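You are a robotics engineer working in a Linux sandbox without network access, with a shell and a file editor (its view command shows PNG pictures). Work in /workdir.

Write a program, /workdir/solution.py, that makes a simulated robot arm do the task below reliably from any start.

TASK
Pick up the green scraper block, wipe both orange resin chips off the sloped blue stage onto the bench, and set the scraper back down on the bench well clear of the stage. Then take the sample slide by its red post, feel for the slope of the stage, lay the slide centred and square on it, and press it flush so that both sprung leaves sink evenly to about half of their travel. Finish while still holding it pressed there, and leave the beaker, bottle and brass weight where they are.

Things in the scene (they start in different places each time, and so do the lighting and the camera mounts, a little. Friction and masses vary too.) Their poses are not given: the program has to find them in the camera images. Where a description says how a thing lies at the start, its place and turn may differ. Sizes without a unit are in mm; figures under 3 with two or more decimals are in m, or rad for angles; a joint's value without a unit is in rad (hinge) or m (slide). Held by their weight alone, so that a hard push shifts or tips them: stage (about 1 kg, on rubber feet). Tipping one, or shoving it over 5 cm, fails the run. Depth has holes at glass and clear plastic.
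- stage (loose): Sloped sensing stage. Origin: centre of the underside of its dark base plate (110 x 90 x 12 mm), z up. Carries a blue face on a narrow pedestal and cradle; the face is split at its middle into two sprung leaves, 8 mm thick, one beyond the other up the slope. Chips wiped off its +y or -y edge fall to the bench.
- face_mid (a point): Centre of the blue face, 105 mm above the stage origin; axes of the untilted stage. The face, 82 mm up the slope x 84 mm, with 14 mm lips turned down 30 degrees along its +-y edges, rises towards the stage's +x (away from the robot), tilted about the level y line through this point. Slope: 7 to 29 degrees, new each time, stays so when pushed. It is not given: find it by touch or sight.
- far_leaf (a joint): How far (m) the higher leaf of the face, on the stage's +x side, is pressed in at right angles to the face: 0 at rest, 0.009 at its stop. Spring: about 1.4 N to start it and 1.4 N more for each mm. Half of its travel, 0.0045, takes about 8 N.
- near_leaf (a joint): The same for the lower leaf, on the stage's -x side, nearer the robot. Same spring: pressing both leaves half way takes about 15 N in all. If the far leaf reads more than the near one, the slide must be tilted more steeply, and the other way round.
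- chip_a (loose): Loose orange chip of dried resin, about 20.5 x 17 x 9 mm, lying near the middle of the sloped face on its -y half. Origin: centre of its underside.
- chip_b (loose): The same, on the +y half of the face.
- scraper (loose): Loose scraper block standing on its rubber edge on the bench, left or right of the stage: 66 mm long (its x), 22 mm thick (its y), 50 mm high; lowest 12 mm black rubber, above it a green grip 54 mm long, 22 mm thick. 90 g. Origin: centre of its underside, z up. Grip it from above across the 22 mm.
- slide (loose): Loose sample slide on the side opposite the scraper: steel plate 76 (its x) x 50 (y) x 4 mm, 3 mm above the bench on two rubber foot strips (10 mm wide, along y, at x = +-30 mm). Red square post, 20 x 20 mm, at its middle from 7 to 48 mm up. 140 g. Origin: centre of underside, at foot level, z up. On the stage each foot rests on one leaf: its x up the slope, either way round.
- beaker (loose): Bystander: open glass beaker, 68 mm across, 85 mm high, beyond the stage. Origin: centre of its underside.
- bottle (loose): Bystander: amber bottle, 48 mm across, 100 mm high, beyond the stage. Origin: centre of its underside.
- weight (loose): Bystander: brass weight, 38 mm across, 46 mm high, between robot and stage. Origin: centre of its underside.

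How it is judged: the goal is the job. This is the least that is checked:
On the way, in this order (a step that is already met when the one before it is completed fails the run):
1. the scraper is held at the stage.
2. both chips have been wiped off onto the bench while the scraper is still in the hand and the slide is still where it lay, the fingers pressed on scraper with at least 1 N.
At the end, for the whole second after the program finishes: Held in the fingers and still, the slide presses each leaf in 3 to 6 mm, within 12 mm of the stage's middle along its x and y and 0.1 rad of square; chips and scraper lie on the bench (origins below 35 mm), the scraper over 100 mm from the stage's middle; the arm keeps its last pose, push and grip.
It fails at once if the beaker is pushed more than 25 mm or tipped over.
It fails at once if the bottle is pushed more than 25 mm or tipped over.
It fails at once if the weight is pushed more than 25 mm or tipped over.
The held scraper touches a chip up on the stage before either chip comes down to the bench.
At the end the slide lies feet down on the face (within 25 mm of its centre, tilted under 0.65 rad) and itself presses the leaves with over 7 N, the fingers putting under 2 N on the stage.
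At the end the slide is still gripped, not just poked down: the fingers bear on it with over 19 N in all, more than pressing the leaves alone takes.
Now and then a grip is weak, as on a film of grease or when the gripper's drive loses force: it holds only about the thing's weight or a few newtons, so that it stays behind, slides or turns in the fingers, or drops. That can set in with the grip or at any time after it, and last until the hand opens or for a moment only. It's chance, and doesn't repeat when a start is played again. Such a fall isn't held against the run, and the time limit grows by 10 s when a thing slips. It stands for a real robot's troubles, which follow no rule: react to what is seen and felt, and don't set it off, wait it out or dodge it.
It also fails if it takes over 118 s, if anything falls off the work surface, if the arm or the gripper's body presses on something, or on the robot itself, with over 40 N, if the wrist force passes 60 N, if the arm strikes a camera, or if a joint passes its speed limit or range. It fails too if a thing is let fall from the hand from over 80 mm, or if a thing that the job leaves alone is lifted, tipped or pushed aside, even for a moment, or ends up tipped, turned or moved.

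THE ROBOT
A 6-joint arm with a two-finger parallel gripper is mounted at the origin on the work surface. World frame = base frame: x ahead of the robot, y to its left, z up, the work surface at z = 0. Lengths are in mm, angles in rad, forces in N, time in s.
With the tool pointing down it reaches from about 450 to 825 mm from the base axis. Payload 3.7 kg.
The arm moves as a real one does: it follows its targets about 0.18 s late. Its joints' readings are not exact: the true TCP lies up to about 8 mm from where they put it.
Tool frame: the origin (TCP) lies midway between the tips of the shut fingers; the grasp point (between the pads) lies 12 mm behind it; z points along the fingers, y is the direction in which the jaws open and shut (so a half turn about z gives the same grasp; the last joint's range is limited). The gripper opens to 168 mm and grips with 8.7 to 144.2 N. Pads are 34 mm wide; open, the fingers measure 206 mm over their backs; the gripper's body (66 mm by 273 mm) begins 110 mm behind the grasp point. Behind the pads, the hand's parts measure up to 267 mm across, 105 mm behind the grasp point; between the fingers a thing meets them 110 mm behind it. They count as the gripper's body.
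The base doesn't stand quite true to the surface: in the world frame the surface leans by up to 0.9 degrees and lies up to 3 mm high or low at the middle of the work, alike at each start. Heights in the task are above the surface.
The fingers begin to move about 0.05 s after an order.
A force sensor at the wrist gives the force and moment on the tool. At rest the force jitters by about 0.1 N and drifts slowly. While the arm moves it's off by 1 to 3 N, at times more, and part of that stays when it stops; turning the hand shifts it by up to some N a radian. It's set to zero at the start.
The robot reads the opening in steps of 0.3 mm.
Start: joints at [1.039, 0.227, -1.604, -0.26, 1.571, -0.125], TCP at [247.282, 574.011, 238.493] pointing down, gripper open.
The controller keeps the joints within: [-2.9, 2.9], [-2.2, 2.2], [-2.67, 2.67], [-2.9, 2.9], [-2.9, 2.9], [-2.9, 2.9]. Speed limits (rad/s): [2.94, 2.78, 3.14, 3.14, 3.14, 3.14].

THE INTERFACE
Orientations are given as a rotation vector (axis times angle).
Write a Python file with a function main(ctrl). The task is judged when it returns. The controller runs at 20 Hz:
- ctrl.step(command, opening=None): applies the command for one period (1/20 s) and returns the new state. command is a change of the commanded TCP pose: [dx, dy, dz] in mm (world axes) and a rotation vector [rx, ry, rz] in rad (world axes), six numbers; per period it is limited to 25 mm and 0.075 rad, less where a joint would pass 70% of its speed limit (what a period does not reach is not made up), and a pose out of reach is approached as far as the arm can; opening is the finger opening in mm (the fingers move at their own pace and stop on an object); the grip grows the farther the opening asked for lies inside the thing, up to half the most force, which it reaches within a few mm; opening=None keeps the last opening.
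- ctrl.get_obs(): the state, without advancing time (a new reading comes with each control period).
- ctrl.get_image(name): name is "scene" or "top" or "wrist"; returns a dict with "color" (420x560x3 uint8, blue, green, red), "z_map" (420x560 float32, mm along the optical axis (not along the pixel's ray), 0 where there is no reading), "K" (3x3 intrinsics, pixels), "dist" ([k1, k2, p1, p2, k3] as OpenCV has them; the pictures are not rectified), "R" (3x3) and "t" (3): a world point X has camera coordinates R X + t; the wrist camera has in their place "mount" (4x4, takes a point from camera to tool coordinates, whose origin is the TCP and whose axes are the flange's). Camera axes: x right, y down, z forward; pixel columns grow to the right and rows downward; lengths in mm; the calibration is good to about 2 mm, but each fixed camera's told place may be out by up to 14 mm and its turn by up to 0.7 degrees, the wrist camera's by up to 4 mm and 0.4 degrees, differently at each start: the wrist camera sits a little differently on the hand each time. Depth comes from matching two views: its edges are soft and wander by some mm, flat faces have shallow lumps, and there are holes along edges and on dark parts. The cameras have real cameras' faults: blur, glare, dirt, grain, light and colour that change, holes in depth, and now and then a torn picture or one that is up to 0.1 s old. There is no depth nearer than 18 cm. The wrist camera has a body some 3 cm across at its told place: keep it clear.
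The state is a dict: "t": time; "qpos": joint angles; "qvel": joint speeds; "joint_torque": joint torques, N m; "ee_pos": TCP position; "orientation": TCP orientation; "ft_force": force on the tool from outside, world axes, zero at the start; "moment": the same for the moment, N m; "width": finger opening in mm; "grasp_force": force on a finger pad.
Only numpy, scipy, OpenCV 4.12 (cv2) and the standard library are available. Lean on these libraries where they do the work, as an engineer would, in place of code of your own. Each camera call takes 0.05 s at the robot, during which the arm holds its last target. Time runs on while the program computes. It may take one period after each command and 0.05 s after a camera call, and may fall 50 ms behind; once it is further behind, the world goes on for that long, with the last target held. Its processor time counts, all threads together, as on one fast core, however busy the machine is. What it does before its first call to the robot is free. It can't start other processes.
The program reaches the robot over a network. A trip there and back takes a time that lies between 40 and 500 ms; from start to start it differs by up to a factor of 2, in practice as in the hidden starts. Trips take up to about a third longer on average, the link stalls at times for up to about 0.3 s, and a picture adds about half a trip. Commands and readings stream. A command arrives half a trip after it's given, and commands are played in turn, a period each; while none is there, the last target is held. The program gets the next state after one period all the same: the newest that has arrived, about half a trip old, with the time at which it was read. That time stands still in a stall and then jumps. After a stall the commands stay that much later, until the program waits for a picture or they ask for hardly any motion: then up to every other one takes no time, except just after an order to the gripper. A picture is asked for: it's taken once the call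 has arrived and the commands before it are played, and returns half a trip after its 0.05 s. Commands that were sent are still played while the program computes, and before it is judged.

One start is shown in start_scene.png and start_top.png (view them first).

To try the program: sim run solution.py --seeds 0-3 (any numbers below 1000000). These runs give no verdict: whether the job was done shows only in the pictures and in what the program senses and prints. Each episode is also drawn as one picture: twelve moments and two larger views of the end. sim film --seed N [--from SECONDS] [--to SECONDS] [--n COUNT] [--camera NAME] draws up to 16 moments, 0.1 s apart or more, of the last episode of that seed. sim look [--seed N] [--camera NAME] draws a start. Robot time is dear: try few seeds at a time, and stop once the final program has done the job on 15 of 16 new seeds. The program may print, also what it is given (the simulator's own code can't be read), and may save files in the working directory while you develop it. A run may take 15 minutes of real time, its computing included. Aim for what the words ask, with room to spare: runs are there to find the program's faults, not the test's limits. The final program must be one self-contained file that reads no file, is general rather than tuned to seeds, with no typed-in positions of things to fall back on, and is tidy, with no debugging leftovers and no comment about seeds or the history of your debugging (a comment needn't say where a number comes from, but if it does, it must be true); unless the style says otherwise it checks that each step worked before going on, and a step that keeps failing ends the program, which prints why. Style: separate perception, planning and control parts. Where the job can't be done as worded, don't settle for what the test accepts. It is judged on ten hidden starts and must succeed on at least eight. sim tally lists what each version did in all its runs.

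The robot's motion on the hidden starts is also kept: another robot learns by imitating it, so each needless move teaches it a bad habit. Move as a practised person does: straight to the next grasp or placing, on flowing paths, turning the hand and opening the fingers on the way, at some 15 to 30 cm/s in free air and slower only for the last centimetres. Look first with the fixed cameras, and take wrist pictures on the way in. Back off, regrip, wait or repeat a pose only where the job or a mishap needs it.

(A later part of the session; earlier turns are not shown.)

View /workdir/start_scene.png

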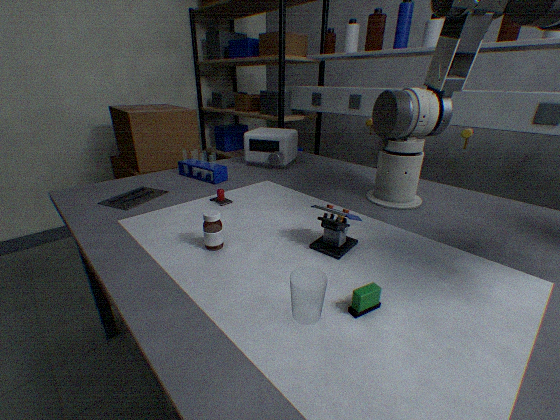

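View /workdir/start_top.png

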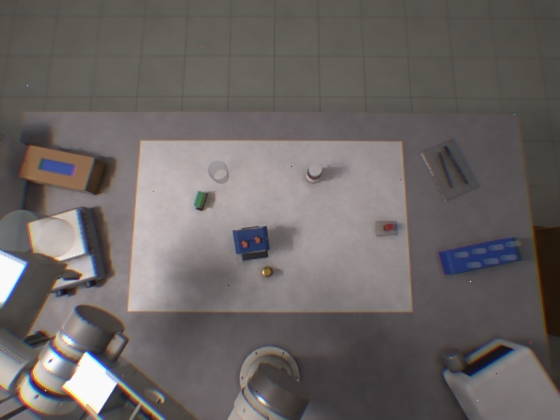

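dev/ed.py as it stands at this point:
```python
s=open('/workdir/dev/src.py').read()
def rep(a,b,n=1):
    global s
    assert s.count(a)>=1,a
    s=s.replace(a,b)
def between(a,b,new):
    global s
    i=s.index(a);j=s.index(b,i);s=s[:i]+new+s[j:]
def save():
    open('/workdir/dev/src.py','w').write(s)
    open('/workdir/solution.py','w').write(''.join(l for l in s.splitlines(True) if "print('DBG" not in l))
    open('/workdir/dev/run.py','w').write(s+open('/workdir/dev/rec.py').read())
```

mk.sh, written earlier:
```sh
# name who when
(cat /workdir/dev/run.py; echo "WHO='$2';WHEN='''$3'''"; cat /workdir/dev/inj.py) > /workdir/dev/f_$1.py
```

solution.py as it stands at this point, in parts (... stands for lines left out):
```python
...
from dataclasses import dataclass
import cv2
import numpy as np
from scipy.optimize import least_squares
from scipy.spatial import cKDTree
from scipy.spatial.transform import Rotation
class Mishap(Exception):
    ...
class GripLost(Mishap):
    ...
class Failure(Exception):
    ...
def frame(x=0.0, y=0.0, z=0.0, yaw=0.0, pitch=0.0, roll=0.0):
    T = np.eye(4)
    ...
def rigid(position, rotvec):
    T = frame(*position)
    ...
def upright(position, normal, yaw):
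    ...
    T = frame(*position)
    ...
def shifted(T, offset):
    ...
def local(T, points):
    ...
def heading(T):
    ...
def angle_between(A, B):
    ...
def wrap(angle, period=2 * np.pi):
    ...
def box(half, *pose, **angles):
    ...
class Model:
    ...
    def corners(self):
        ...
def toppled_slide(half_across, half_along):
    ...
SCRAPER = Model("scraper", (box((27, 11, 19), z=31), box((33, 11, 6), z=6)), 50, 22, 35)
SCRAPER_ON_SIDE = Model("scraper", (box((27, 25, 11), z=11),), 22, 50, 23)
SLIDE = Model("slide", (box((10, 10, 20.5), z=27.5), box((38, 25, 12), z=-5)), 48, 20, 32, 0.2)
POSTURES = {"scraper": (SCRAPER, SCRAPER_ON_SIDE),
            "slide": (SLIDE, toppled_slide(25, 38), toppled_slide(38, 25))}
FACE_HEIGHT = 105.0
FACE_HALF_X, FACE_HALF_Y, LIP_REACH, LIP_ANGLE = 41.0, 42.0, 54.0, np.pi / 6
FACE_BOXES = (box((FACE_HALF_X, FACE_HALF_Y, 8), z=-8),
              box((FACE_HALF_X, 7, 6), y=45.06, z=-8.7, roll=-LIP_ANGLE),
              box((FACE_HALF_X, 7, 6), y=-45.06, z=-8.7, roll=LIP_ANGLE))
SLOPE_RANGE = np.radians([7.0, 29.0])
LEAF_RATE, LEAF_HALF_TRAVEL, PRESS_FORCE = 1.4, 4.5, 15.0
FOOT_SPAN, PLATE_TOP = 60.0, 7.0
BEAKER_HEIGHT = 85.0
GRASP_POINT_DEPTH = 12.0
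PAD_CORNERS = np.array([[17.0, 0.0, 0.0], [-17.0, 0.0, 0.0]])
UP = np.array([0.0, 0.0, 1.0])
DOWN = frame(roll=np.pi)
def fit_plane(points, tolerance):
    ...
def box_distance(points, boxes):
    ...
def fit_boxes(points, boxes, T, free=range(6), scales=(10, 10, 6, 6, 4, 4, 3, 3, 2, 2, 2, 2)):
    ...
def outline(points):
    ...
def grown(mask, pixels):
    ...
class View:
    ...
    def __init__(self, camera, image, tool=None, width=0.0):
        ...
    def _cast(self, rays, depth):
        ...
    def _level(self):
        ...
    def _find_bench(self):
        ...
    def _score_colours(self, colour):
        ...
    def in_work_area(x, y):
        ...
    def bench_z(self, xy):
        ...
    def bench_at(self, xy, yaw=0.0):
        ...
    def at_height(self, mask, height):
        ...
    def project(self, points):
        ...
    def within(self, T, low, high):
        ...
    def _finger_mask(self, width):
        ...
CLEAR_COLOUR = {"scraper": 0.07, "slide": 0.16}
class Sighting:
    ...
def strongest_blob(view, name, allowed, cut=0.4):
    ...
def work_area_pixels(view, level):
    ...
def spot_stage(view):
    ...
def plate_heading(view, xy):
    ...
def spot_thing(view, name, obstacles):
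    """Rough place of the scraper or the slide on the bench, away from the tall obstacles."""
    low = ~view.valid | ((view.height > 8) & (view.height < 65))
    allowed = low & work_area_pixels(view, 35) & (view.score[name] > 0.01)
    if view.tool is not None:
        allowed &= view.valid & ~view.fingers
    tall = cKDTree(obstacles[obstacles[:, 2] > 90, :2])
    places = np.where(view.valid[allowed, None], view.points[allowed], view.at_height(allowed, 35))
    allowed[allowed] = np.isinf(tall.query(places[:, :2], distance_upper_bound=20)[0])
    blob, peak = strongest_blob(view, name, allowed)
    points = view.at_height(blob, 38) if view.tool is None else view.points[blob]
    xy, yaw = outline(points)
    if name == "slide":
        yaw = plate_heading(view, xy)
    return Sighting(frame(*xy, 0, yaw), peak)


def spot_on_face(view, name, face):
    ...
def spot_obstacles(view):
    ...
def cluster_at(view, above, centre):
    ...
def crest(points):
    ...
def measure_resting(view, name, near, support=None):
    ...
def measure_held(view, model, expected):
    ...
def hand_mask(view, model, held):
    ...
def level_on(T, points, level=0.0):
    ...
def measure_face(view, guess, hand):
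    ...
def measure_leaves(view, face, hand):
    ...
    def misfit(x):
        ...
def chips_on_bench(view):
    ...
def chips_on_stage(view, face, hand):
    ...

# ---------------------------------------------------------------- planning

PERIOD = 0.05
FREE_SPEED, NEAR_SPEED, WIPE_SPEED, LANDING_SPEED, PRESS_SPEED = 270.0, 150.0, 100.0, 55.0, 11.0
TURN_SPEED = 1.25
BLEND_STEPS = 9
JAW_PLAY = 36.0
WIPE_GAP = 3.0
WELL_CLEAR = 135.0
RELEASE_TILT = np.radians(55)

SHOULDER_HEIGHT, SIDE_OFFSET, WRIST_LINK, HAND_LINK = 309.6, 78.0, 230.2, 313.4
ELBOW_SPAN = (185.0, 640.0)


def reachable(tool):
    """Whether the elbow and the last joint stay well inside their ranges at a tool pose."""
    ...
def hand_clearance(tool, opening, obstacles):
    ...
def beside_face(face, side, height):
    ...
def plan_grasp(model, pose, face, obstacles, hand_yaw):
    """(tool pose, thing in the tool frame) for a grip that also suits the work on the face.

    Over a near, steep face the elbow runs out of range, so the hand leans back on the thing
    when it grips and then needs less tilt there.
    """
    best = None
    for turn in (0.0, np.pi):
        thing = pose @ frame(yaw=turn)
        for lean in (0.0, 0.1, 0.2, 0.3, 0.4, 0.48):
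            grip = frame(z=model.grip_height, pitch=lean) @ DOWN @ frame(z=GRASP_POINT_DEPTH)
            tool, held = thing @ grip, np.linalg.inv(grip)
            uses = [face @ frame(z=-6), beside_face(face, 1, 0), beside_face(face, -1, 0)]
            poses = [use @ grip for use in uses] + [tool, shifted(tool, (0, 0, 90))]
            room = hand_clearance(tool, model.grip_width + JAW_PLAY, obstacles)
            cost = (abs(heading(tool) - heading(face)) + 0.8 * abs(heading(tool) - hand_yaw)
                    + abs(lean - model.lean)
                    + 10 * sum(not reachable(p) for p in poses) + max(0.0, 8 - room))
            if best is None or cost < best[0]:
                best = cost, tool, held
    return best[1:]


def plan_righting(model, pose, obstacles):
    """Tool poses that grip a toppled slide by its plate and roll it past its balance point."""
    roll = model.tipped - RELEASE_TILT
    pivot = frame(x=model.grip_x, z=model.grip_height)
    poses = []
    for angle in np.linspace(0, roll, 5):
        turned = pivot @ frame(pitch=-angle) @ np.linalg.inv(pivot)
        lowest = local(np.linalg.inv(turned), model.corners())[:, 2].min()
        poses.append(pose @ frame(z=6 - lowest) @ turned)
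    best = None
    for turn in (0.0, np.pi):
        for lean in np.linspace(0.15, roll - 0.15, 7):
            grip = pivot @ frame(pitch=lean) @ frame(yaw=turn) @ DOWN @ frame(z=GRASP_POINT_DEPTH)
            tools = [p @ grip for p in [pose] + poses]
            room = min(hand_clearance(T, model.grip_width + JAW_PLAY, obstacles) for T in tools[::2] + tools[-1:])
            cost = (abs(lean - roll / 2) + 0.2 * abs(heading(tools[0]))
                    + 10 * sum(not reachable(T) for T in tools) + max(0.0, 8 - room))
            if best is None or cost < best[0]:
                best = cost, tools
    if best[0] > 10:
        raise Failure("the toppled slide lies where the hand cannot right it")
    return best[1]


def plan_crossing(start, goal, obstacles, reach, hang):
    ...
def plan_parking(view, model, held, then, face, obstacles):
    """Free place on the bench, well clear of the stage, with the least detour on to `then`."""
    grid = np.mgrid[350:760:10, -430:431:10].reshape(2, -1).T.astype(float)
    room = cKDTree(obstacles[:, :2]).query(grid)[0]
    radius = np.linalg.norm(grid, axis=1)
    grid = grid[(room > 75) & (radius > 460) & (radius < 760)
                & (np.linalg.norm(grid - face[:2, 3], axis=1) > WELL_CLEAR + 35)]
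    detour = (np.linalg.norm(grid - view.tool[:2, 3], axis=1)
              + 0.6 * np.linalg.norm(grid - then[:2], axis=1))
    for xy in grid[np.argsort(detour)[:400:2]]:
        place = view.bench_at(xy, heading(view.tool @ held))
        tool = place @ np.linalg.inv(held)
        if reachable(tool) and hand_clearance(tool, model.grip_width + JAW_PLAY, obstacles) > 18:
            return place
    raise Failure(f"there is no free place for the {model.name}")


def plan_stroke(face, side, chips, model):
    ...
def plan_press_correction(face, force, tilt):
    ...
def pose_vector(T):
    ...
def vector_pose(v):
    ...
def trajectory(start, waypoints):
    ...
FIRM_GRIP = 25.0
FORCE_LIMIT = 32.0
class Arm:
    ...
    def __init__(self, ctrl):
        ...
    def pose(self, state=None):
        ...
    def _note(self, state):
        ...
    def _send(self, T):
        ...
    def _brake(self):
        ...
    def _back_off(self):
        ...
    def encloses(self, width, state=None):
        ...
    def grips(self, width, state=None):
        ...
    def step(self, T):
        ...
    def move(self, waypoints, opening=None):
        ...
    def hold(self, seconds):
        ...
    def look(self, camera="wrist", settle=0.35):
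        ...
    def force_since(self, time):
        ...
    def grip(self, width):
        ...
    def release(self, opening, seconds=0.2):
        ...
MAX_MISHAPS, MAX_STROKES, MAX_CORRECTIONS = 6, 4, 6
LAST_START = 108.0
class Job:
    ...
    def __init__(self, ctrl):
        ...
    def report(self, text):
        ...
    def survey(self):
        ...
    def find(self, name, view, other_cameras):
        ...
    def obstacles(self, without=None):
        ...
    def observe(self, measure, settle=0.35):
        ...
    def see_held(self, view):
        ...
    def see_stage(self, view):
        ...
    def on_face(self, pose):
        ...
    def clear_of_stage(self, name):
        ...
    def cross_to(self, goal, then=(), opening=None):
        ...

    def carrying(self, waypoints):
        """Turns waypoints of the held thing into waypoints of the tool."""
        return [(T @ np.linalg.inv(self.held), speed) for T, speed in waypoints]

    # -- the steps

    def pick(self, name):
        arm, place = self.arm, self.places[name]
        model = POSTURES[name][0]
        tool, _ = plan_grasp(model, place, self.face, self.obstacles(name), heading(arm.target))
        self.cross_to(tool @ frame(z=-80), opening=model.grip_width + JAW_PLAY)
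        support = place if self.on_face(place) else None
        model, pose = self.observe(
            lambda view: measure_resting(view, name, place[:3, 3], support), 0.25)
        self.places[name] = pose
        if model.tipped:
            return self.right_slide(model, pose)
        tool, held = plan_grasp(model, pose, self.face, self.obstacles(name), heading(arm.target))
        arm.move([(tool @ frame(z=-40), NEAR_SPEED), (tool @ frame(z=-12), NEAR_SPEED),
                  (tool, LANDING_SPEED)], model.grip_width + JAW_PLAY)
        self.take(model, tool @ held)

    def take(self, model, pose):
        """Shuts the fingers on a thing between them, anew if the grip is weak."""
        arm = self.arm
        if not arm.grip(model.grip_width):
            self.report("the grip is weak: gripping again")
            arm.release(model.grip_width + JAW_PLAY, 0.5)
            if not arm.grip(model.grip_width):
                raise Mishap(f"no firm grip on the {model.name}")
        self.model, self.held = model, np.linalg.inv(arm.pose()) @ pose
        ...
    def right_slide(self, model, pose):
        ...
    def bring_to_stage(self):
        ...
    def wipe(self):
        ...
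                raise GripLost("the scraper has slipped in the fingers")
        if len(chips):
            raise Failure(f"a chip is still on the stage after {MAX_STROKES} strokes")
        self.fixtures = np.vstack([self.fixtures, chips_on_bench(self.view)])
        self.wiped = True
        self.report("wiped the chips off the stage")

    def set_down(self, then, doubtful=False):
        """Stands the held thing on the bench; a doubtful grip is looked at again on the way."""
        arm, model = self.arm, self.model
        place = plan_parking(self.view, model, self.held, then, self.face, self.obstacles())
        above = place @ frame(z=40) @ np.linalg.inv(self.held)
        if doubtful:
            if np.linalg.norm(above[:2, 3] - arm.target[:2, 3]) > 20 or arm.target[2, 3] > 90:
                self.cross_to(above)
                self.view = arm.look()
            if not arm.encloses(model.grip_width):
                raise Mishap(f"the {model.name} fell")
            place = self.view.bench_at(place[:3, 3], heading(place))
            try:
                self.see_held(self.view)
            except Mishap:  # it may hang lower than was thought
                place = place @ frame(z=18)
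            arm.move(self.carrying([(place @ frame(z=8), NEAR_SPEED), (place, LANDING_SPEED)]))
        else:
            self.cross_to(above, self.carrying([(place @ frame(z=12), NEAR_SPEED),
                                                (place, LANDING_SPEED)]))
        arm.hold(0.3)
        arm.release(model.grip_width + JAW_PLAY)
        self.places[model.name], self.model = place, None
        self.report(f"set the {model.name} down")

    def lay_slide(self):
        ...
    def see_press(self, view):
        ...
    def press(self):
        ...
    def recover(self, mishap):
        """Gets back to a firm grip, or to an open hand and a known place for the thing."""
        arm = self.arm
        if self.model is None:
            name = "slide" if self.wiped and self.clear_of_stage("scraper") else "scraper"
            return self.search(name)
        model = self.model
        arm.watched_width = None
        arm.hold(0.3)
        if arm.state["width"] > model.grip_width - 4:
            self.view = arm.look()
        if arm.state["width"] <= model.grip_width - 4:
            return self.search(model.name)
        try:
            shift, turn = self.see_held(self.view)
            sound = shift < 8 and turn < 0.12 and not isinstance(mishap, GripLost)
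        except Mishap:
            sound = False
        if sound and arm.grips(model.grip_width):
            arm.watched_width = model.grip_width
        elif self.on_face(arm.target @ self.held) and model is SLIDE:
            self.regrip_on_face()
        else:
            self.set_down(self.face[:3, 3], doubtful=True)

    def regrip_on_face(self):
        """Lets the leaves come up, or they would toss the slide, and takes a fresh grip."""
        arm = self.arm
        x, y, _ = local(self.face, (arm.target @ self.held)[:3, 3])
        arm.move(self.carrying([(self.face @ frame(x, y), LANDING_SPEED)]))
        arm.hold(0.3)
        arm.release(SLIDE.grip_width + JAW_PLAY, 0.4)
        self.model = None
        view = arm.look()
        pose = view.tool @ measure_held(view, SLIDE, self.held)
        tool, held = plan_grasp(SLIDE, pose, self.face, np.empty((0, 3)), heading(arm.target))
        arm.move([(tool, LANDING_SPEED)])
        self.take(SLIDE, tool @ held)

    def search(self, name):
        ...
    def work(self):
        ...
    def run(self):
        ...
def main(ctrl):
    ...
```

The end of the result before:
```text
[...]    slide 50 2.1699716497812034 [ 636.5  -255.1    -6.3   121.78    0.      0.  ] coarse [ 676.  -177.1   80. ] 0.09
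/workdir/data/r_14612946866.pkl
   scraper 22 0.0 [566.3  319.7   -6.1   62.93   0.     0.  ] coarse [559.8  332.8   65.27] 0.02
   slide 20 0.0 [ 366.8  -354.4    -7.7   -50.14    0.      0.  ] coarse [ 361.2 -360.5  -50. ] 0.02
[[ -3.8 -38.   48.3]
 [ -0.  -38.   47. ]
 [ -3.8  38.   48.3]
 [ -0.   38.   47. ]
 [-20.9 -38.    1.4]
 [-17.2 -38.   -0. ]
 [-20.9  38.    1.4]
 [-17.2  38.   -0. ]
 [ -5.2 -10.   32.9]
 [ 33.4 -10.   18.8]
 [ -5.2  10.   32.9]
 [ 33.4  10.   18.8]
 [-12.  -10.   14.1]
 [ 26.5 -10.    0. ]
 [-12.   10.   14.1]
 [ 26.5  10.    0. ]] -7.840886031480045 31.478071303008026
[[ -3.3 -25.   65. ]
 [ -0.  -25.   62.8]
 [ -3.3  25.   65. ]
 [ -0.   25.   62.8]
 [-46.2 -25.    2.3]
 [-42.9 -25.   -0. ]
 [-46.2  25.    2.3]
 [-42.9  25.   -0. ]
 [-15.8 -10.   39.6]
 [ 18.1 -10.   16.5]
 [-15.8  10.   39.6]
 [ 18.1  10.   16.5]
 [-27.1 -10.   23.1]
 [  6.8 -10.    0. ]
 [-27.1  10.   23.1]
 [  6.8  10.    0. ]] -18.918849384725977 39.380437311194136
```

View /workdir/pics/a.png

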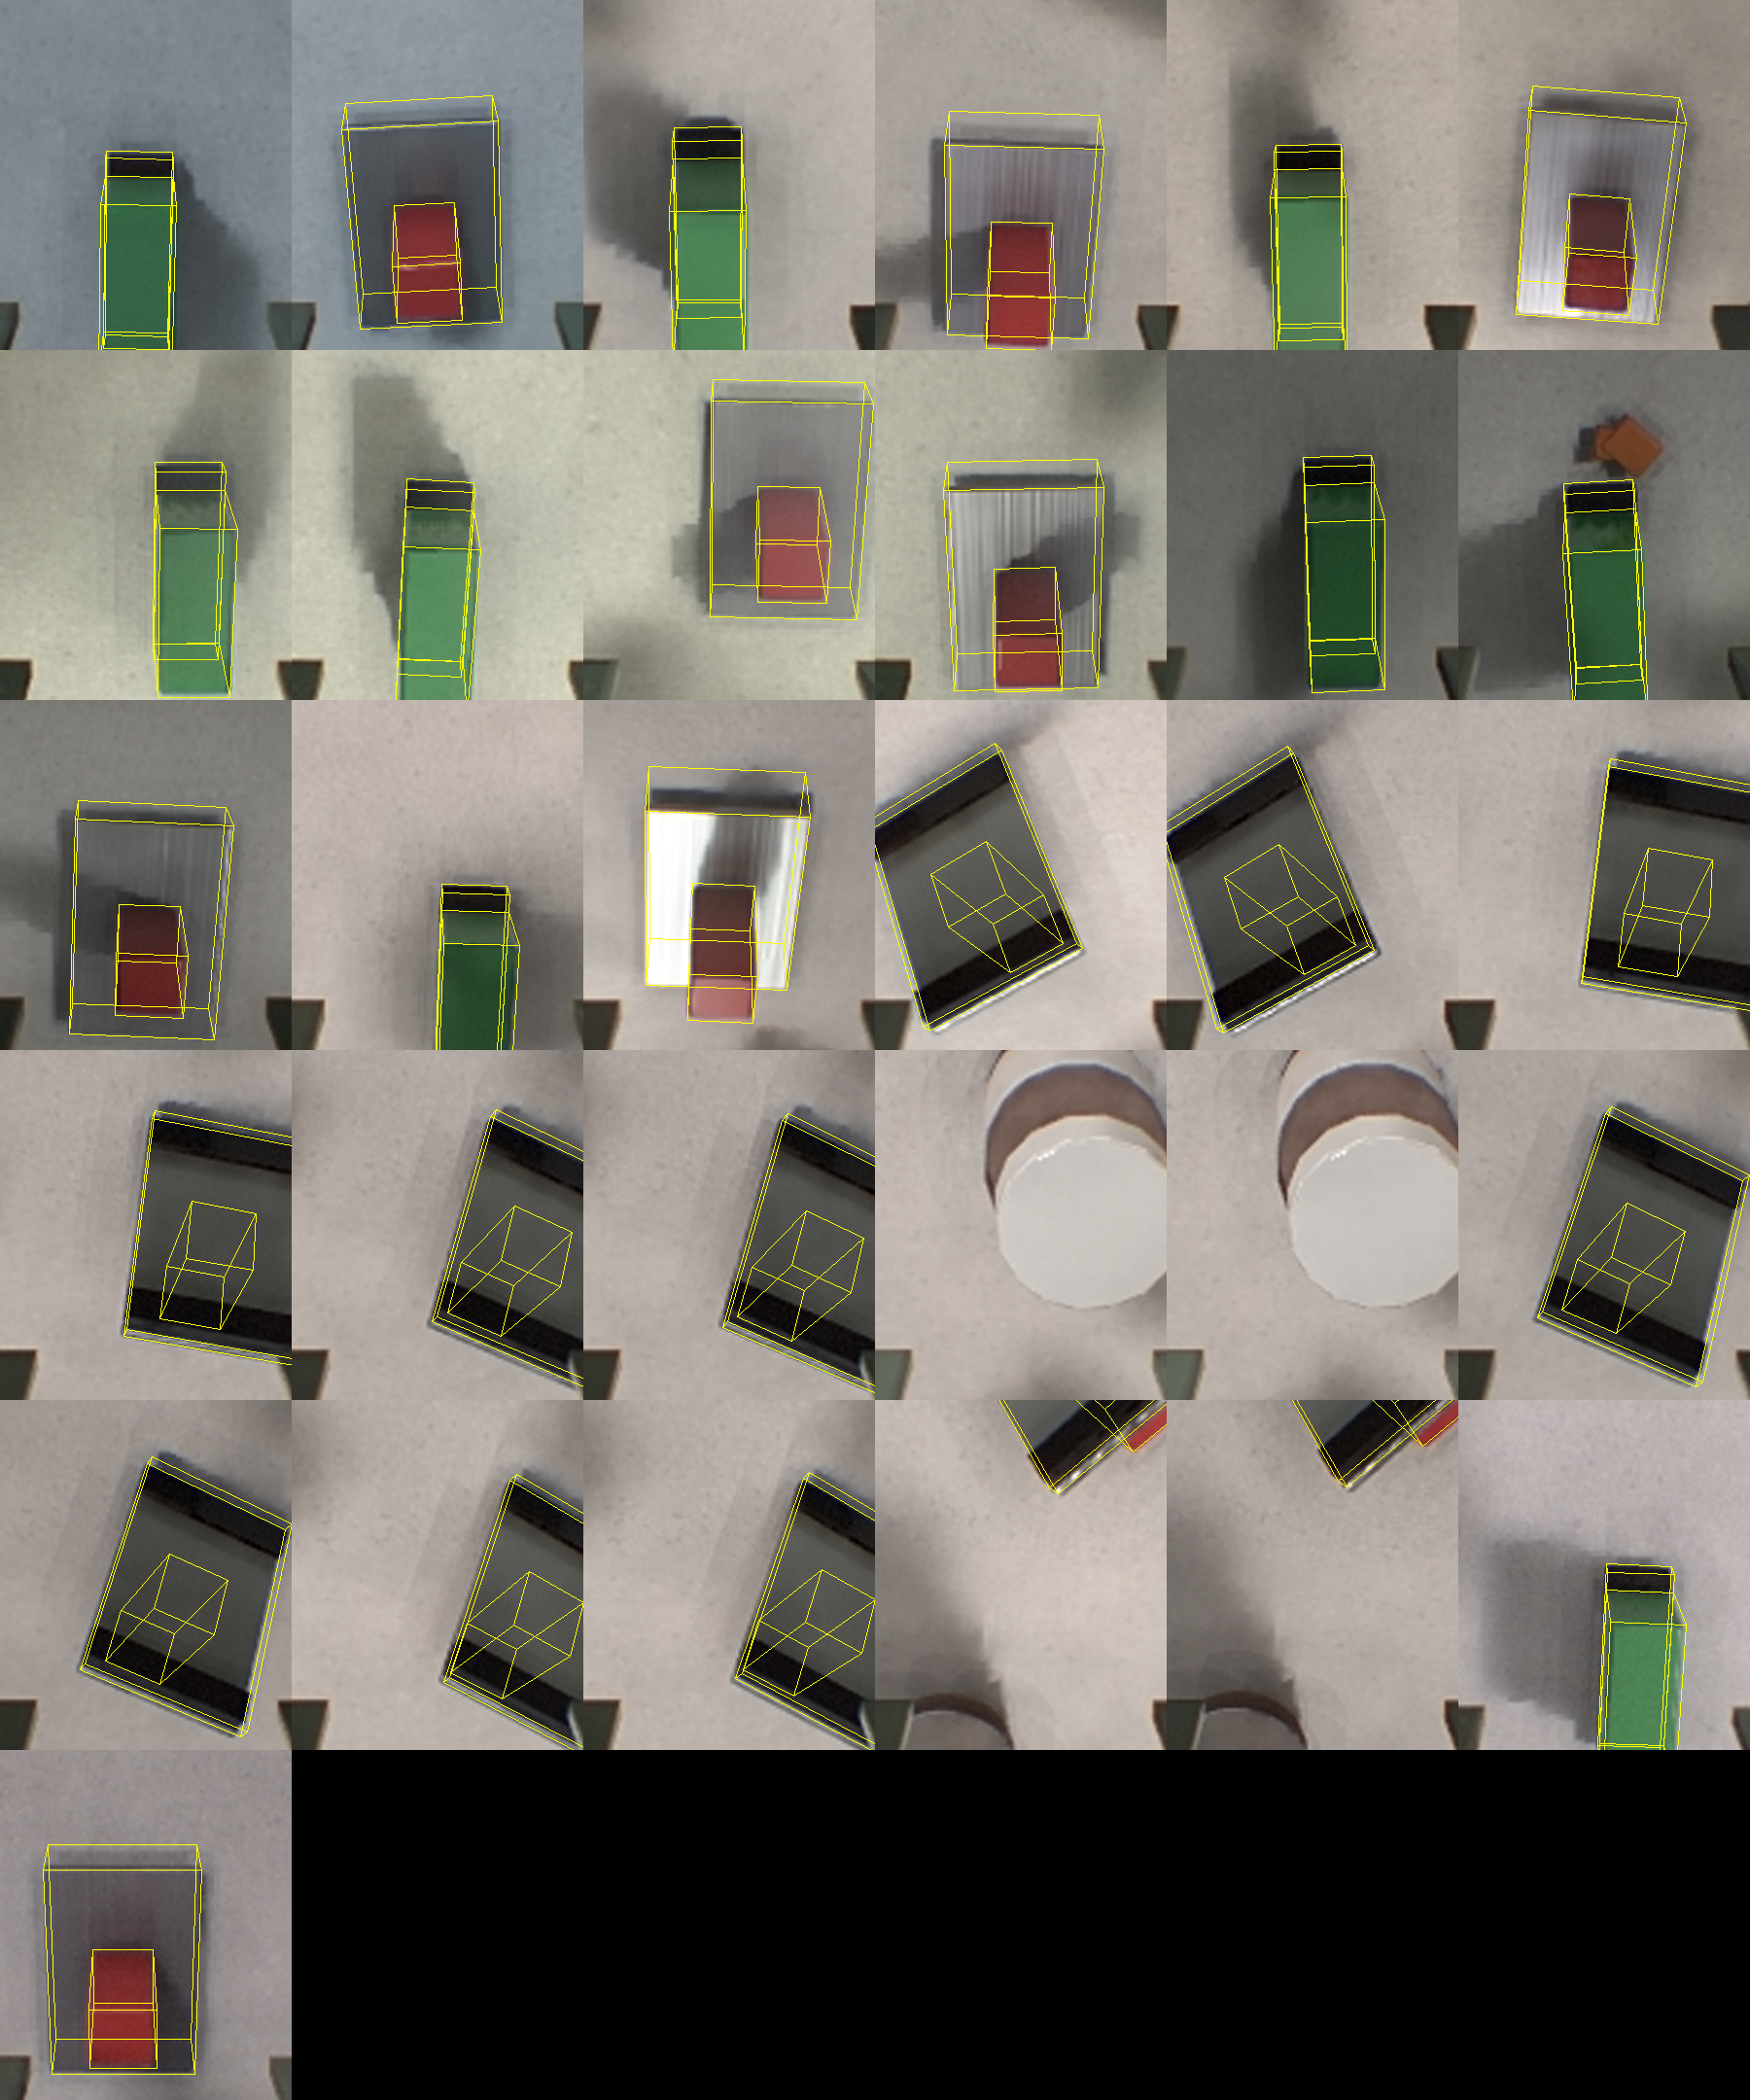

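```bash
cd /workdir/dev; python3 - <<'E'
from ed import *
rep("distance_upper_bound=20","distance_upper_bound=32")
between("    best = None\n    for turn in (0.0, np.pi):\n        thing","def plan_righting",'''    uses = [face @ frame(z=-6), beside_face(face, 1, 0), beside_face(face, -1, 0)]
    best = None
    for turn in (0.0, np.pi):
        for lean in (-0.3, -0.15, 0.0, 0.1, 0.2, 0.3, 0.4, 0.48):
            grip = frame(z=model.grip_height, pitch=lean) @ DOWN @ frame(z=GRASP_POINT_DEPTH)
            tool = pose @ frame(yaw=turn) @ grip
            poses = [use @ grip for use in uses] + [tool, tool @ frame(z=-HOVER)]
            room = hand_clearance(tool, model.grip_width + JAW_PLAY, obstacles)
            cost = (abs(heading(tool) - heading(face)) + 0.8 * abs(heading(tool) - hand_yaw)
                    + abs(lean - model.lean) + 10 * sum(not reachable(p) for p in poses)
                    + max(0.0, 8 - room))
            if best is None or cost < best[0]:
                best = cost, tool, np.linalg.inv(grip), room
    return best[1:]


def plan_hover(tool, opening, obstacles):
    """Pose on the way in to a grasp from which the wrist camera sees the thing."""
    hover = tool @ frame(z=-HOVER)
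    while hand_clearance(hover, opening, obstacles) < 22:
        hover = shifted(hover, (0, 0, 10))
    return hover


''')
rep('"""(tool pose, thing in the tool frame) for a grip that also suits the work on the face.','"""(tool pose, thing in the tool frame, clearance) of a grip that suits the work on the face.')
rep("JAW_PLAY = 36.0\n","JAW_PLAY = 36.0\nHOVER = 80.0\n")
between("    def pick(self","    def take(",'''    def pick(self, name):
        arm, place = self.arm, self.places[name]
        support = place if self.on_face(place) else None
        obstacles = self.obstacles(name) if support is None else NO_OBSTACLES
        model = POSTURES[name][0]
        opening = model.grip_width + JAW_PLAY
        tool, _, _ = plan_grasp(model, place, self.face, obstacles, heading(arm.target))
        self.cross_to(plan_hover(tool, opening, obstacles), opening=opening)
        model, pose = self.observe(lambda v: measure_resting(v, name, place[:3, 3], support), 0.25)
        self.places[name] = pose
        if model.tipped:
            return self.right_slide(model, pose)
        tool, held, room = plan_grasp(model, pose, self.face, obstacles, heading(arm.target))
        if room < -10:
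            raise Failure(f"the {name} lies too close to something else to be gripped")
        arm.move([(tool @ frame(z=-42), NEAR_SPEED), (tool @ frame(z=-12), NEAR_SPEED),
                  (tool, LANDING_SPEED)], model.grip_width + JAW_PLAY)
        self.take(model, tool @ held)

''')
rep("tool, held = plan_grasp(SLIDE, pose, self.face, np.empty((0, 3)),","tool, held, _ = plan_grasp(SLIDE, pose, self.face, NO_OBSTACLES,")
rep("WELL_CLEAR = 135.0\n","WELL_CLEAR = 135.0\nNO_OBSTACLES = np.empty((0, 3))\n")
rep('''    detour = (np.linalg.norm(grid - view.tool[:2, 3], axis=1)
              + 0.6 * np.linalg.norm(grid - then[:2], axis=1))
''','''    detour = np.linalg.norm(grid - view.tool[:2, 3], axis=1)
    if then is not None:
        way = np.linspace(then[:2], face[:2, 3], 30)
        detour += 0.6 * np.linalg.norm(grid - then[:2], axis=1)
        detour += 2 * np.maximum(0, 70 - cKDTree(way).query(grid)[0])
''')
rep('''"""Free place on the bench, well clear of the stage, with the least detour on to `then`."""''','''"""Nearest free place on the bench that is well clear of the stage.

    If the hand fetches something from `then` next, the place lies towards it but out of its way.
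    """''')
rep("def set_down(self, then, doubtful=False):","def set_down(self, then=None, doubtful=False):")
rep("self.set_down(self.face[:3, 3], doubtful=True)","self.set_down(doubtful=True)")
save()
E
cat > inj2.py <<'E'

_sp=Job.see_press
_F=[0]
def _see(self,v):
    r=_sp(self,v);_F[0]+=1
    if _F[0]<=2: raise GripLost('INJECTED')
    return r
Job.see_press=_see
E
cd ..; cat dev/run.py dev/inj2.py > dev/f_e.py; sh dev/mk.sh c slide "abs(p[1])<170"; sh dev/mk.sh a scraper "p[1]*np.sign(j.places['slide'][1,3]-j.face[1,3])>62"
(sim run dev/f_c.py --seeds 13; sim run dev/f_e.py --seeds 6; sim run dev/f_a.py --seeds 15-16) 2>&1 | grep -v "DBG \(face\|near\|fit\)"
```

```text
seed 13: ran (57.46 s, 0.89 s of it while the program computed)
  peaks (forces smoothed over 0.04 s; joint_speed as a share of its limit): {'wrist_N': 18.98, 'joint_speed': 0.68}
  printed:
    [  5.5 s] gripped the scraper
    DBG held [-1.31, -0.91, 1.08, -0.34, 0.14, 0.04]
    DBG held [0.03, -0.68, -0.0, 2.29, 0.29, -0.47]
    [ 11.2 s] wiped the chips off the stage
    [ 13.0 s] set the scraper down
    [ 17.6 s] gripped the slide
    INJECT 18.75 [   5. -168.    6.]
    [ 19.5 s] mishap: the fingers no longer press on the thing
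    [ 28.0 s] set the toppled slide on its feet
    [ 31.9 s] gripped the slide
    DBG held [-4.41, 0.67, 0.63, -2.68, 7.3, -1.67]
    [ 34.4 s] mishap: the slide has slipped in the fingers
    DBG held [-0.15, -0.25, 0.01, 0.91, 0.04, 0.16]
    DBG held [-0.08, -1.02, -0.04, 0.71, 0.19, 0.09]
    [ 38.7 s] set the slide down
    [ 42.5 s] gripped the slide
    [ 42.9 s] mishap: the fingers no longer press on the thing
    DBG held [-0.28, -1.42, -20.0, 0.34, -0.17, 0.12]
    DBG held [-0.07, -0.02, 0.08, 0.0, 0.18, 0.18]
    [ 44.9 s] set the slide down
    [ 48.4 s] gripped the slide
    DBG held [-1.43, 0.53, 0.07, 0.51, 0.13, -0.23]
    DBG held [-0.25, -1.67, 0.13, -0.34, 0.56, 0.17]
    DBG slide [-0.06, -2.17, -5.84, -0.34, -0.28, 0.13] leaves 5.564187099588168 6.282790025999002
    DBG force [-8.43 -2.63 18.52]
    DBG held [0.09, -0.24, -0.04, 0.29, -0.39, 0.09]
    DBG slide [-0.27, -2.41, -4.51, -0.06, -0.11, 0.26] leaves 4.346766082922879 4.775127636296163
    DBG force [ 1.08 -2.49 14.57]
    [ 55.8 s] slide pressed with 14.6 N, leaves even to 0.4 mm
    REC r_14848985946
seed 13 drawn, picture: /workdir/pics/film_21_13.png
1 run
seed 6: ran (17.91 s, 0.32 s of it while the program computed)
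  peaks (forces smoothed over 0.04 s; joint_speed as a share of its limit): {'wrist_N': 3.11, 'joint_speed': 0.45}
  printed:
    [  6.1 s] gripped the scraper
    DBG held [-1.4, 0.52, -0.95, 1.61, 0.02, 0.62]
    DBG held [-0.14, -0.24, 0.08, -0.82, 0.21, -0.7]
    [ 12.1 s] wiped the chips off the stage
    [ 14.0 s] set the scraper down
    Stopped: the slide lies too close to something else to be gripped.
    REC r_14918444684
seed 6 drawn, picture: /workdir/pics/film_22_6.png
1 run
seed 15: ran (36.98 s, 0.61 s of it while the program computed)
  peaks (forces smoothed over 0.04 s; joint_speed as a share of its limit): {'wrist_N': 14.63, 'joint_speed': 0.37}
  printed:
    [  6.5 s] gripped the scraper
    INJECT 7.9083 [-95. -64.  43.]
    [  8.7 s] mishap: the fingers no longer press on the thing
    [ 14.2 s] gripped the scraper
    DBG held [-0.87, 4.46, 1.19, 2.98, -0.24, 0.04]
    DBG held [0.06, 0.1, -0.0, -0.74, -0.12, -0.05]
    [ 19.9 s] wiped the chips off the stage
    [ 22.5 s] set the scraper down
    [ 27.2 s] gripped the slide
    DBG held [-0.98, 4.38, 0.33, 0.92, 0.4, -0.22]
    DBG held [0.02, 0.66, -0.07, -0.87, -0.19, 0.16]
    DBG slide [0.22, 0.91, -4.21, -0.92, -0.33, 0.14] leaves 4.020208856699228 4.207172251315843
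    DBG force [-3.84 -3.55 13.11]
    DBG held [0.16, -0.49, -0.05, 0.08, -0.19, -0.11]
    DBG slide [0.39, 0.37, -4.74, -0.82, -0.43, 0.06] leaves 4.525098960526554 4.767134801020246
    DBG force [-5.04 -2.16 14.41]
    [ 35.3 s] slide pressed with 14.4 N, leaves even to 0.2 mm
    REC r_14937720492
seed 16: ran (27.07 s, 0.7 s of it while the program computed)
  peaks (forces smoothed over 0.04 s; joint_speed as a share of its limit): {'wrist_N': 7.68, 'joint_speed': 0.69}
  printed:
    [  5.3 s] gripped the scraper
    DBG held [0.9, 0.51, 0.28, -0.51, -1.32, 0.05]
    INJECT 10.2583 [-13. -67.   7.]
    [ 11.0 s] mishap: the fingers no longer press on the thing
    [ 16.9 s] mishap: the scraper is not in view
    [ 21.8 s] mishap: what is seen does not match the scraper
    Stopped: the scraper lies too close to something else to be gripped.
    REC r_14937911982
seed 15 drawn, picture: /workdir/pics/film_24_15.png
seed 16 drawn, picture: /workdir/pics/film_24_16.png
2 run
```

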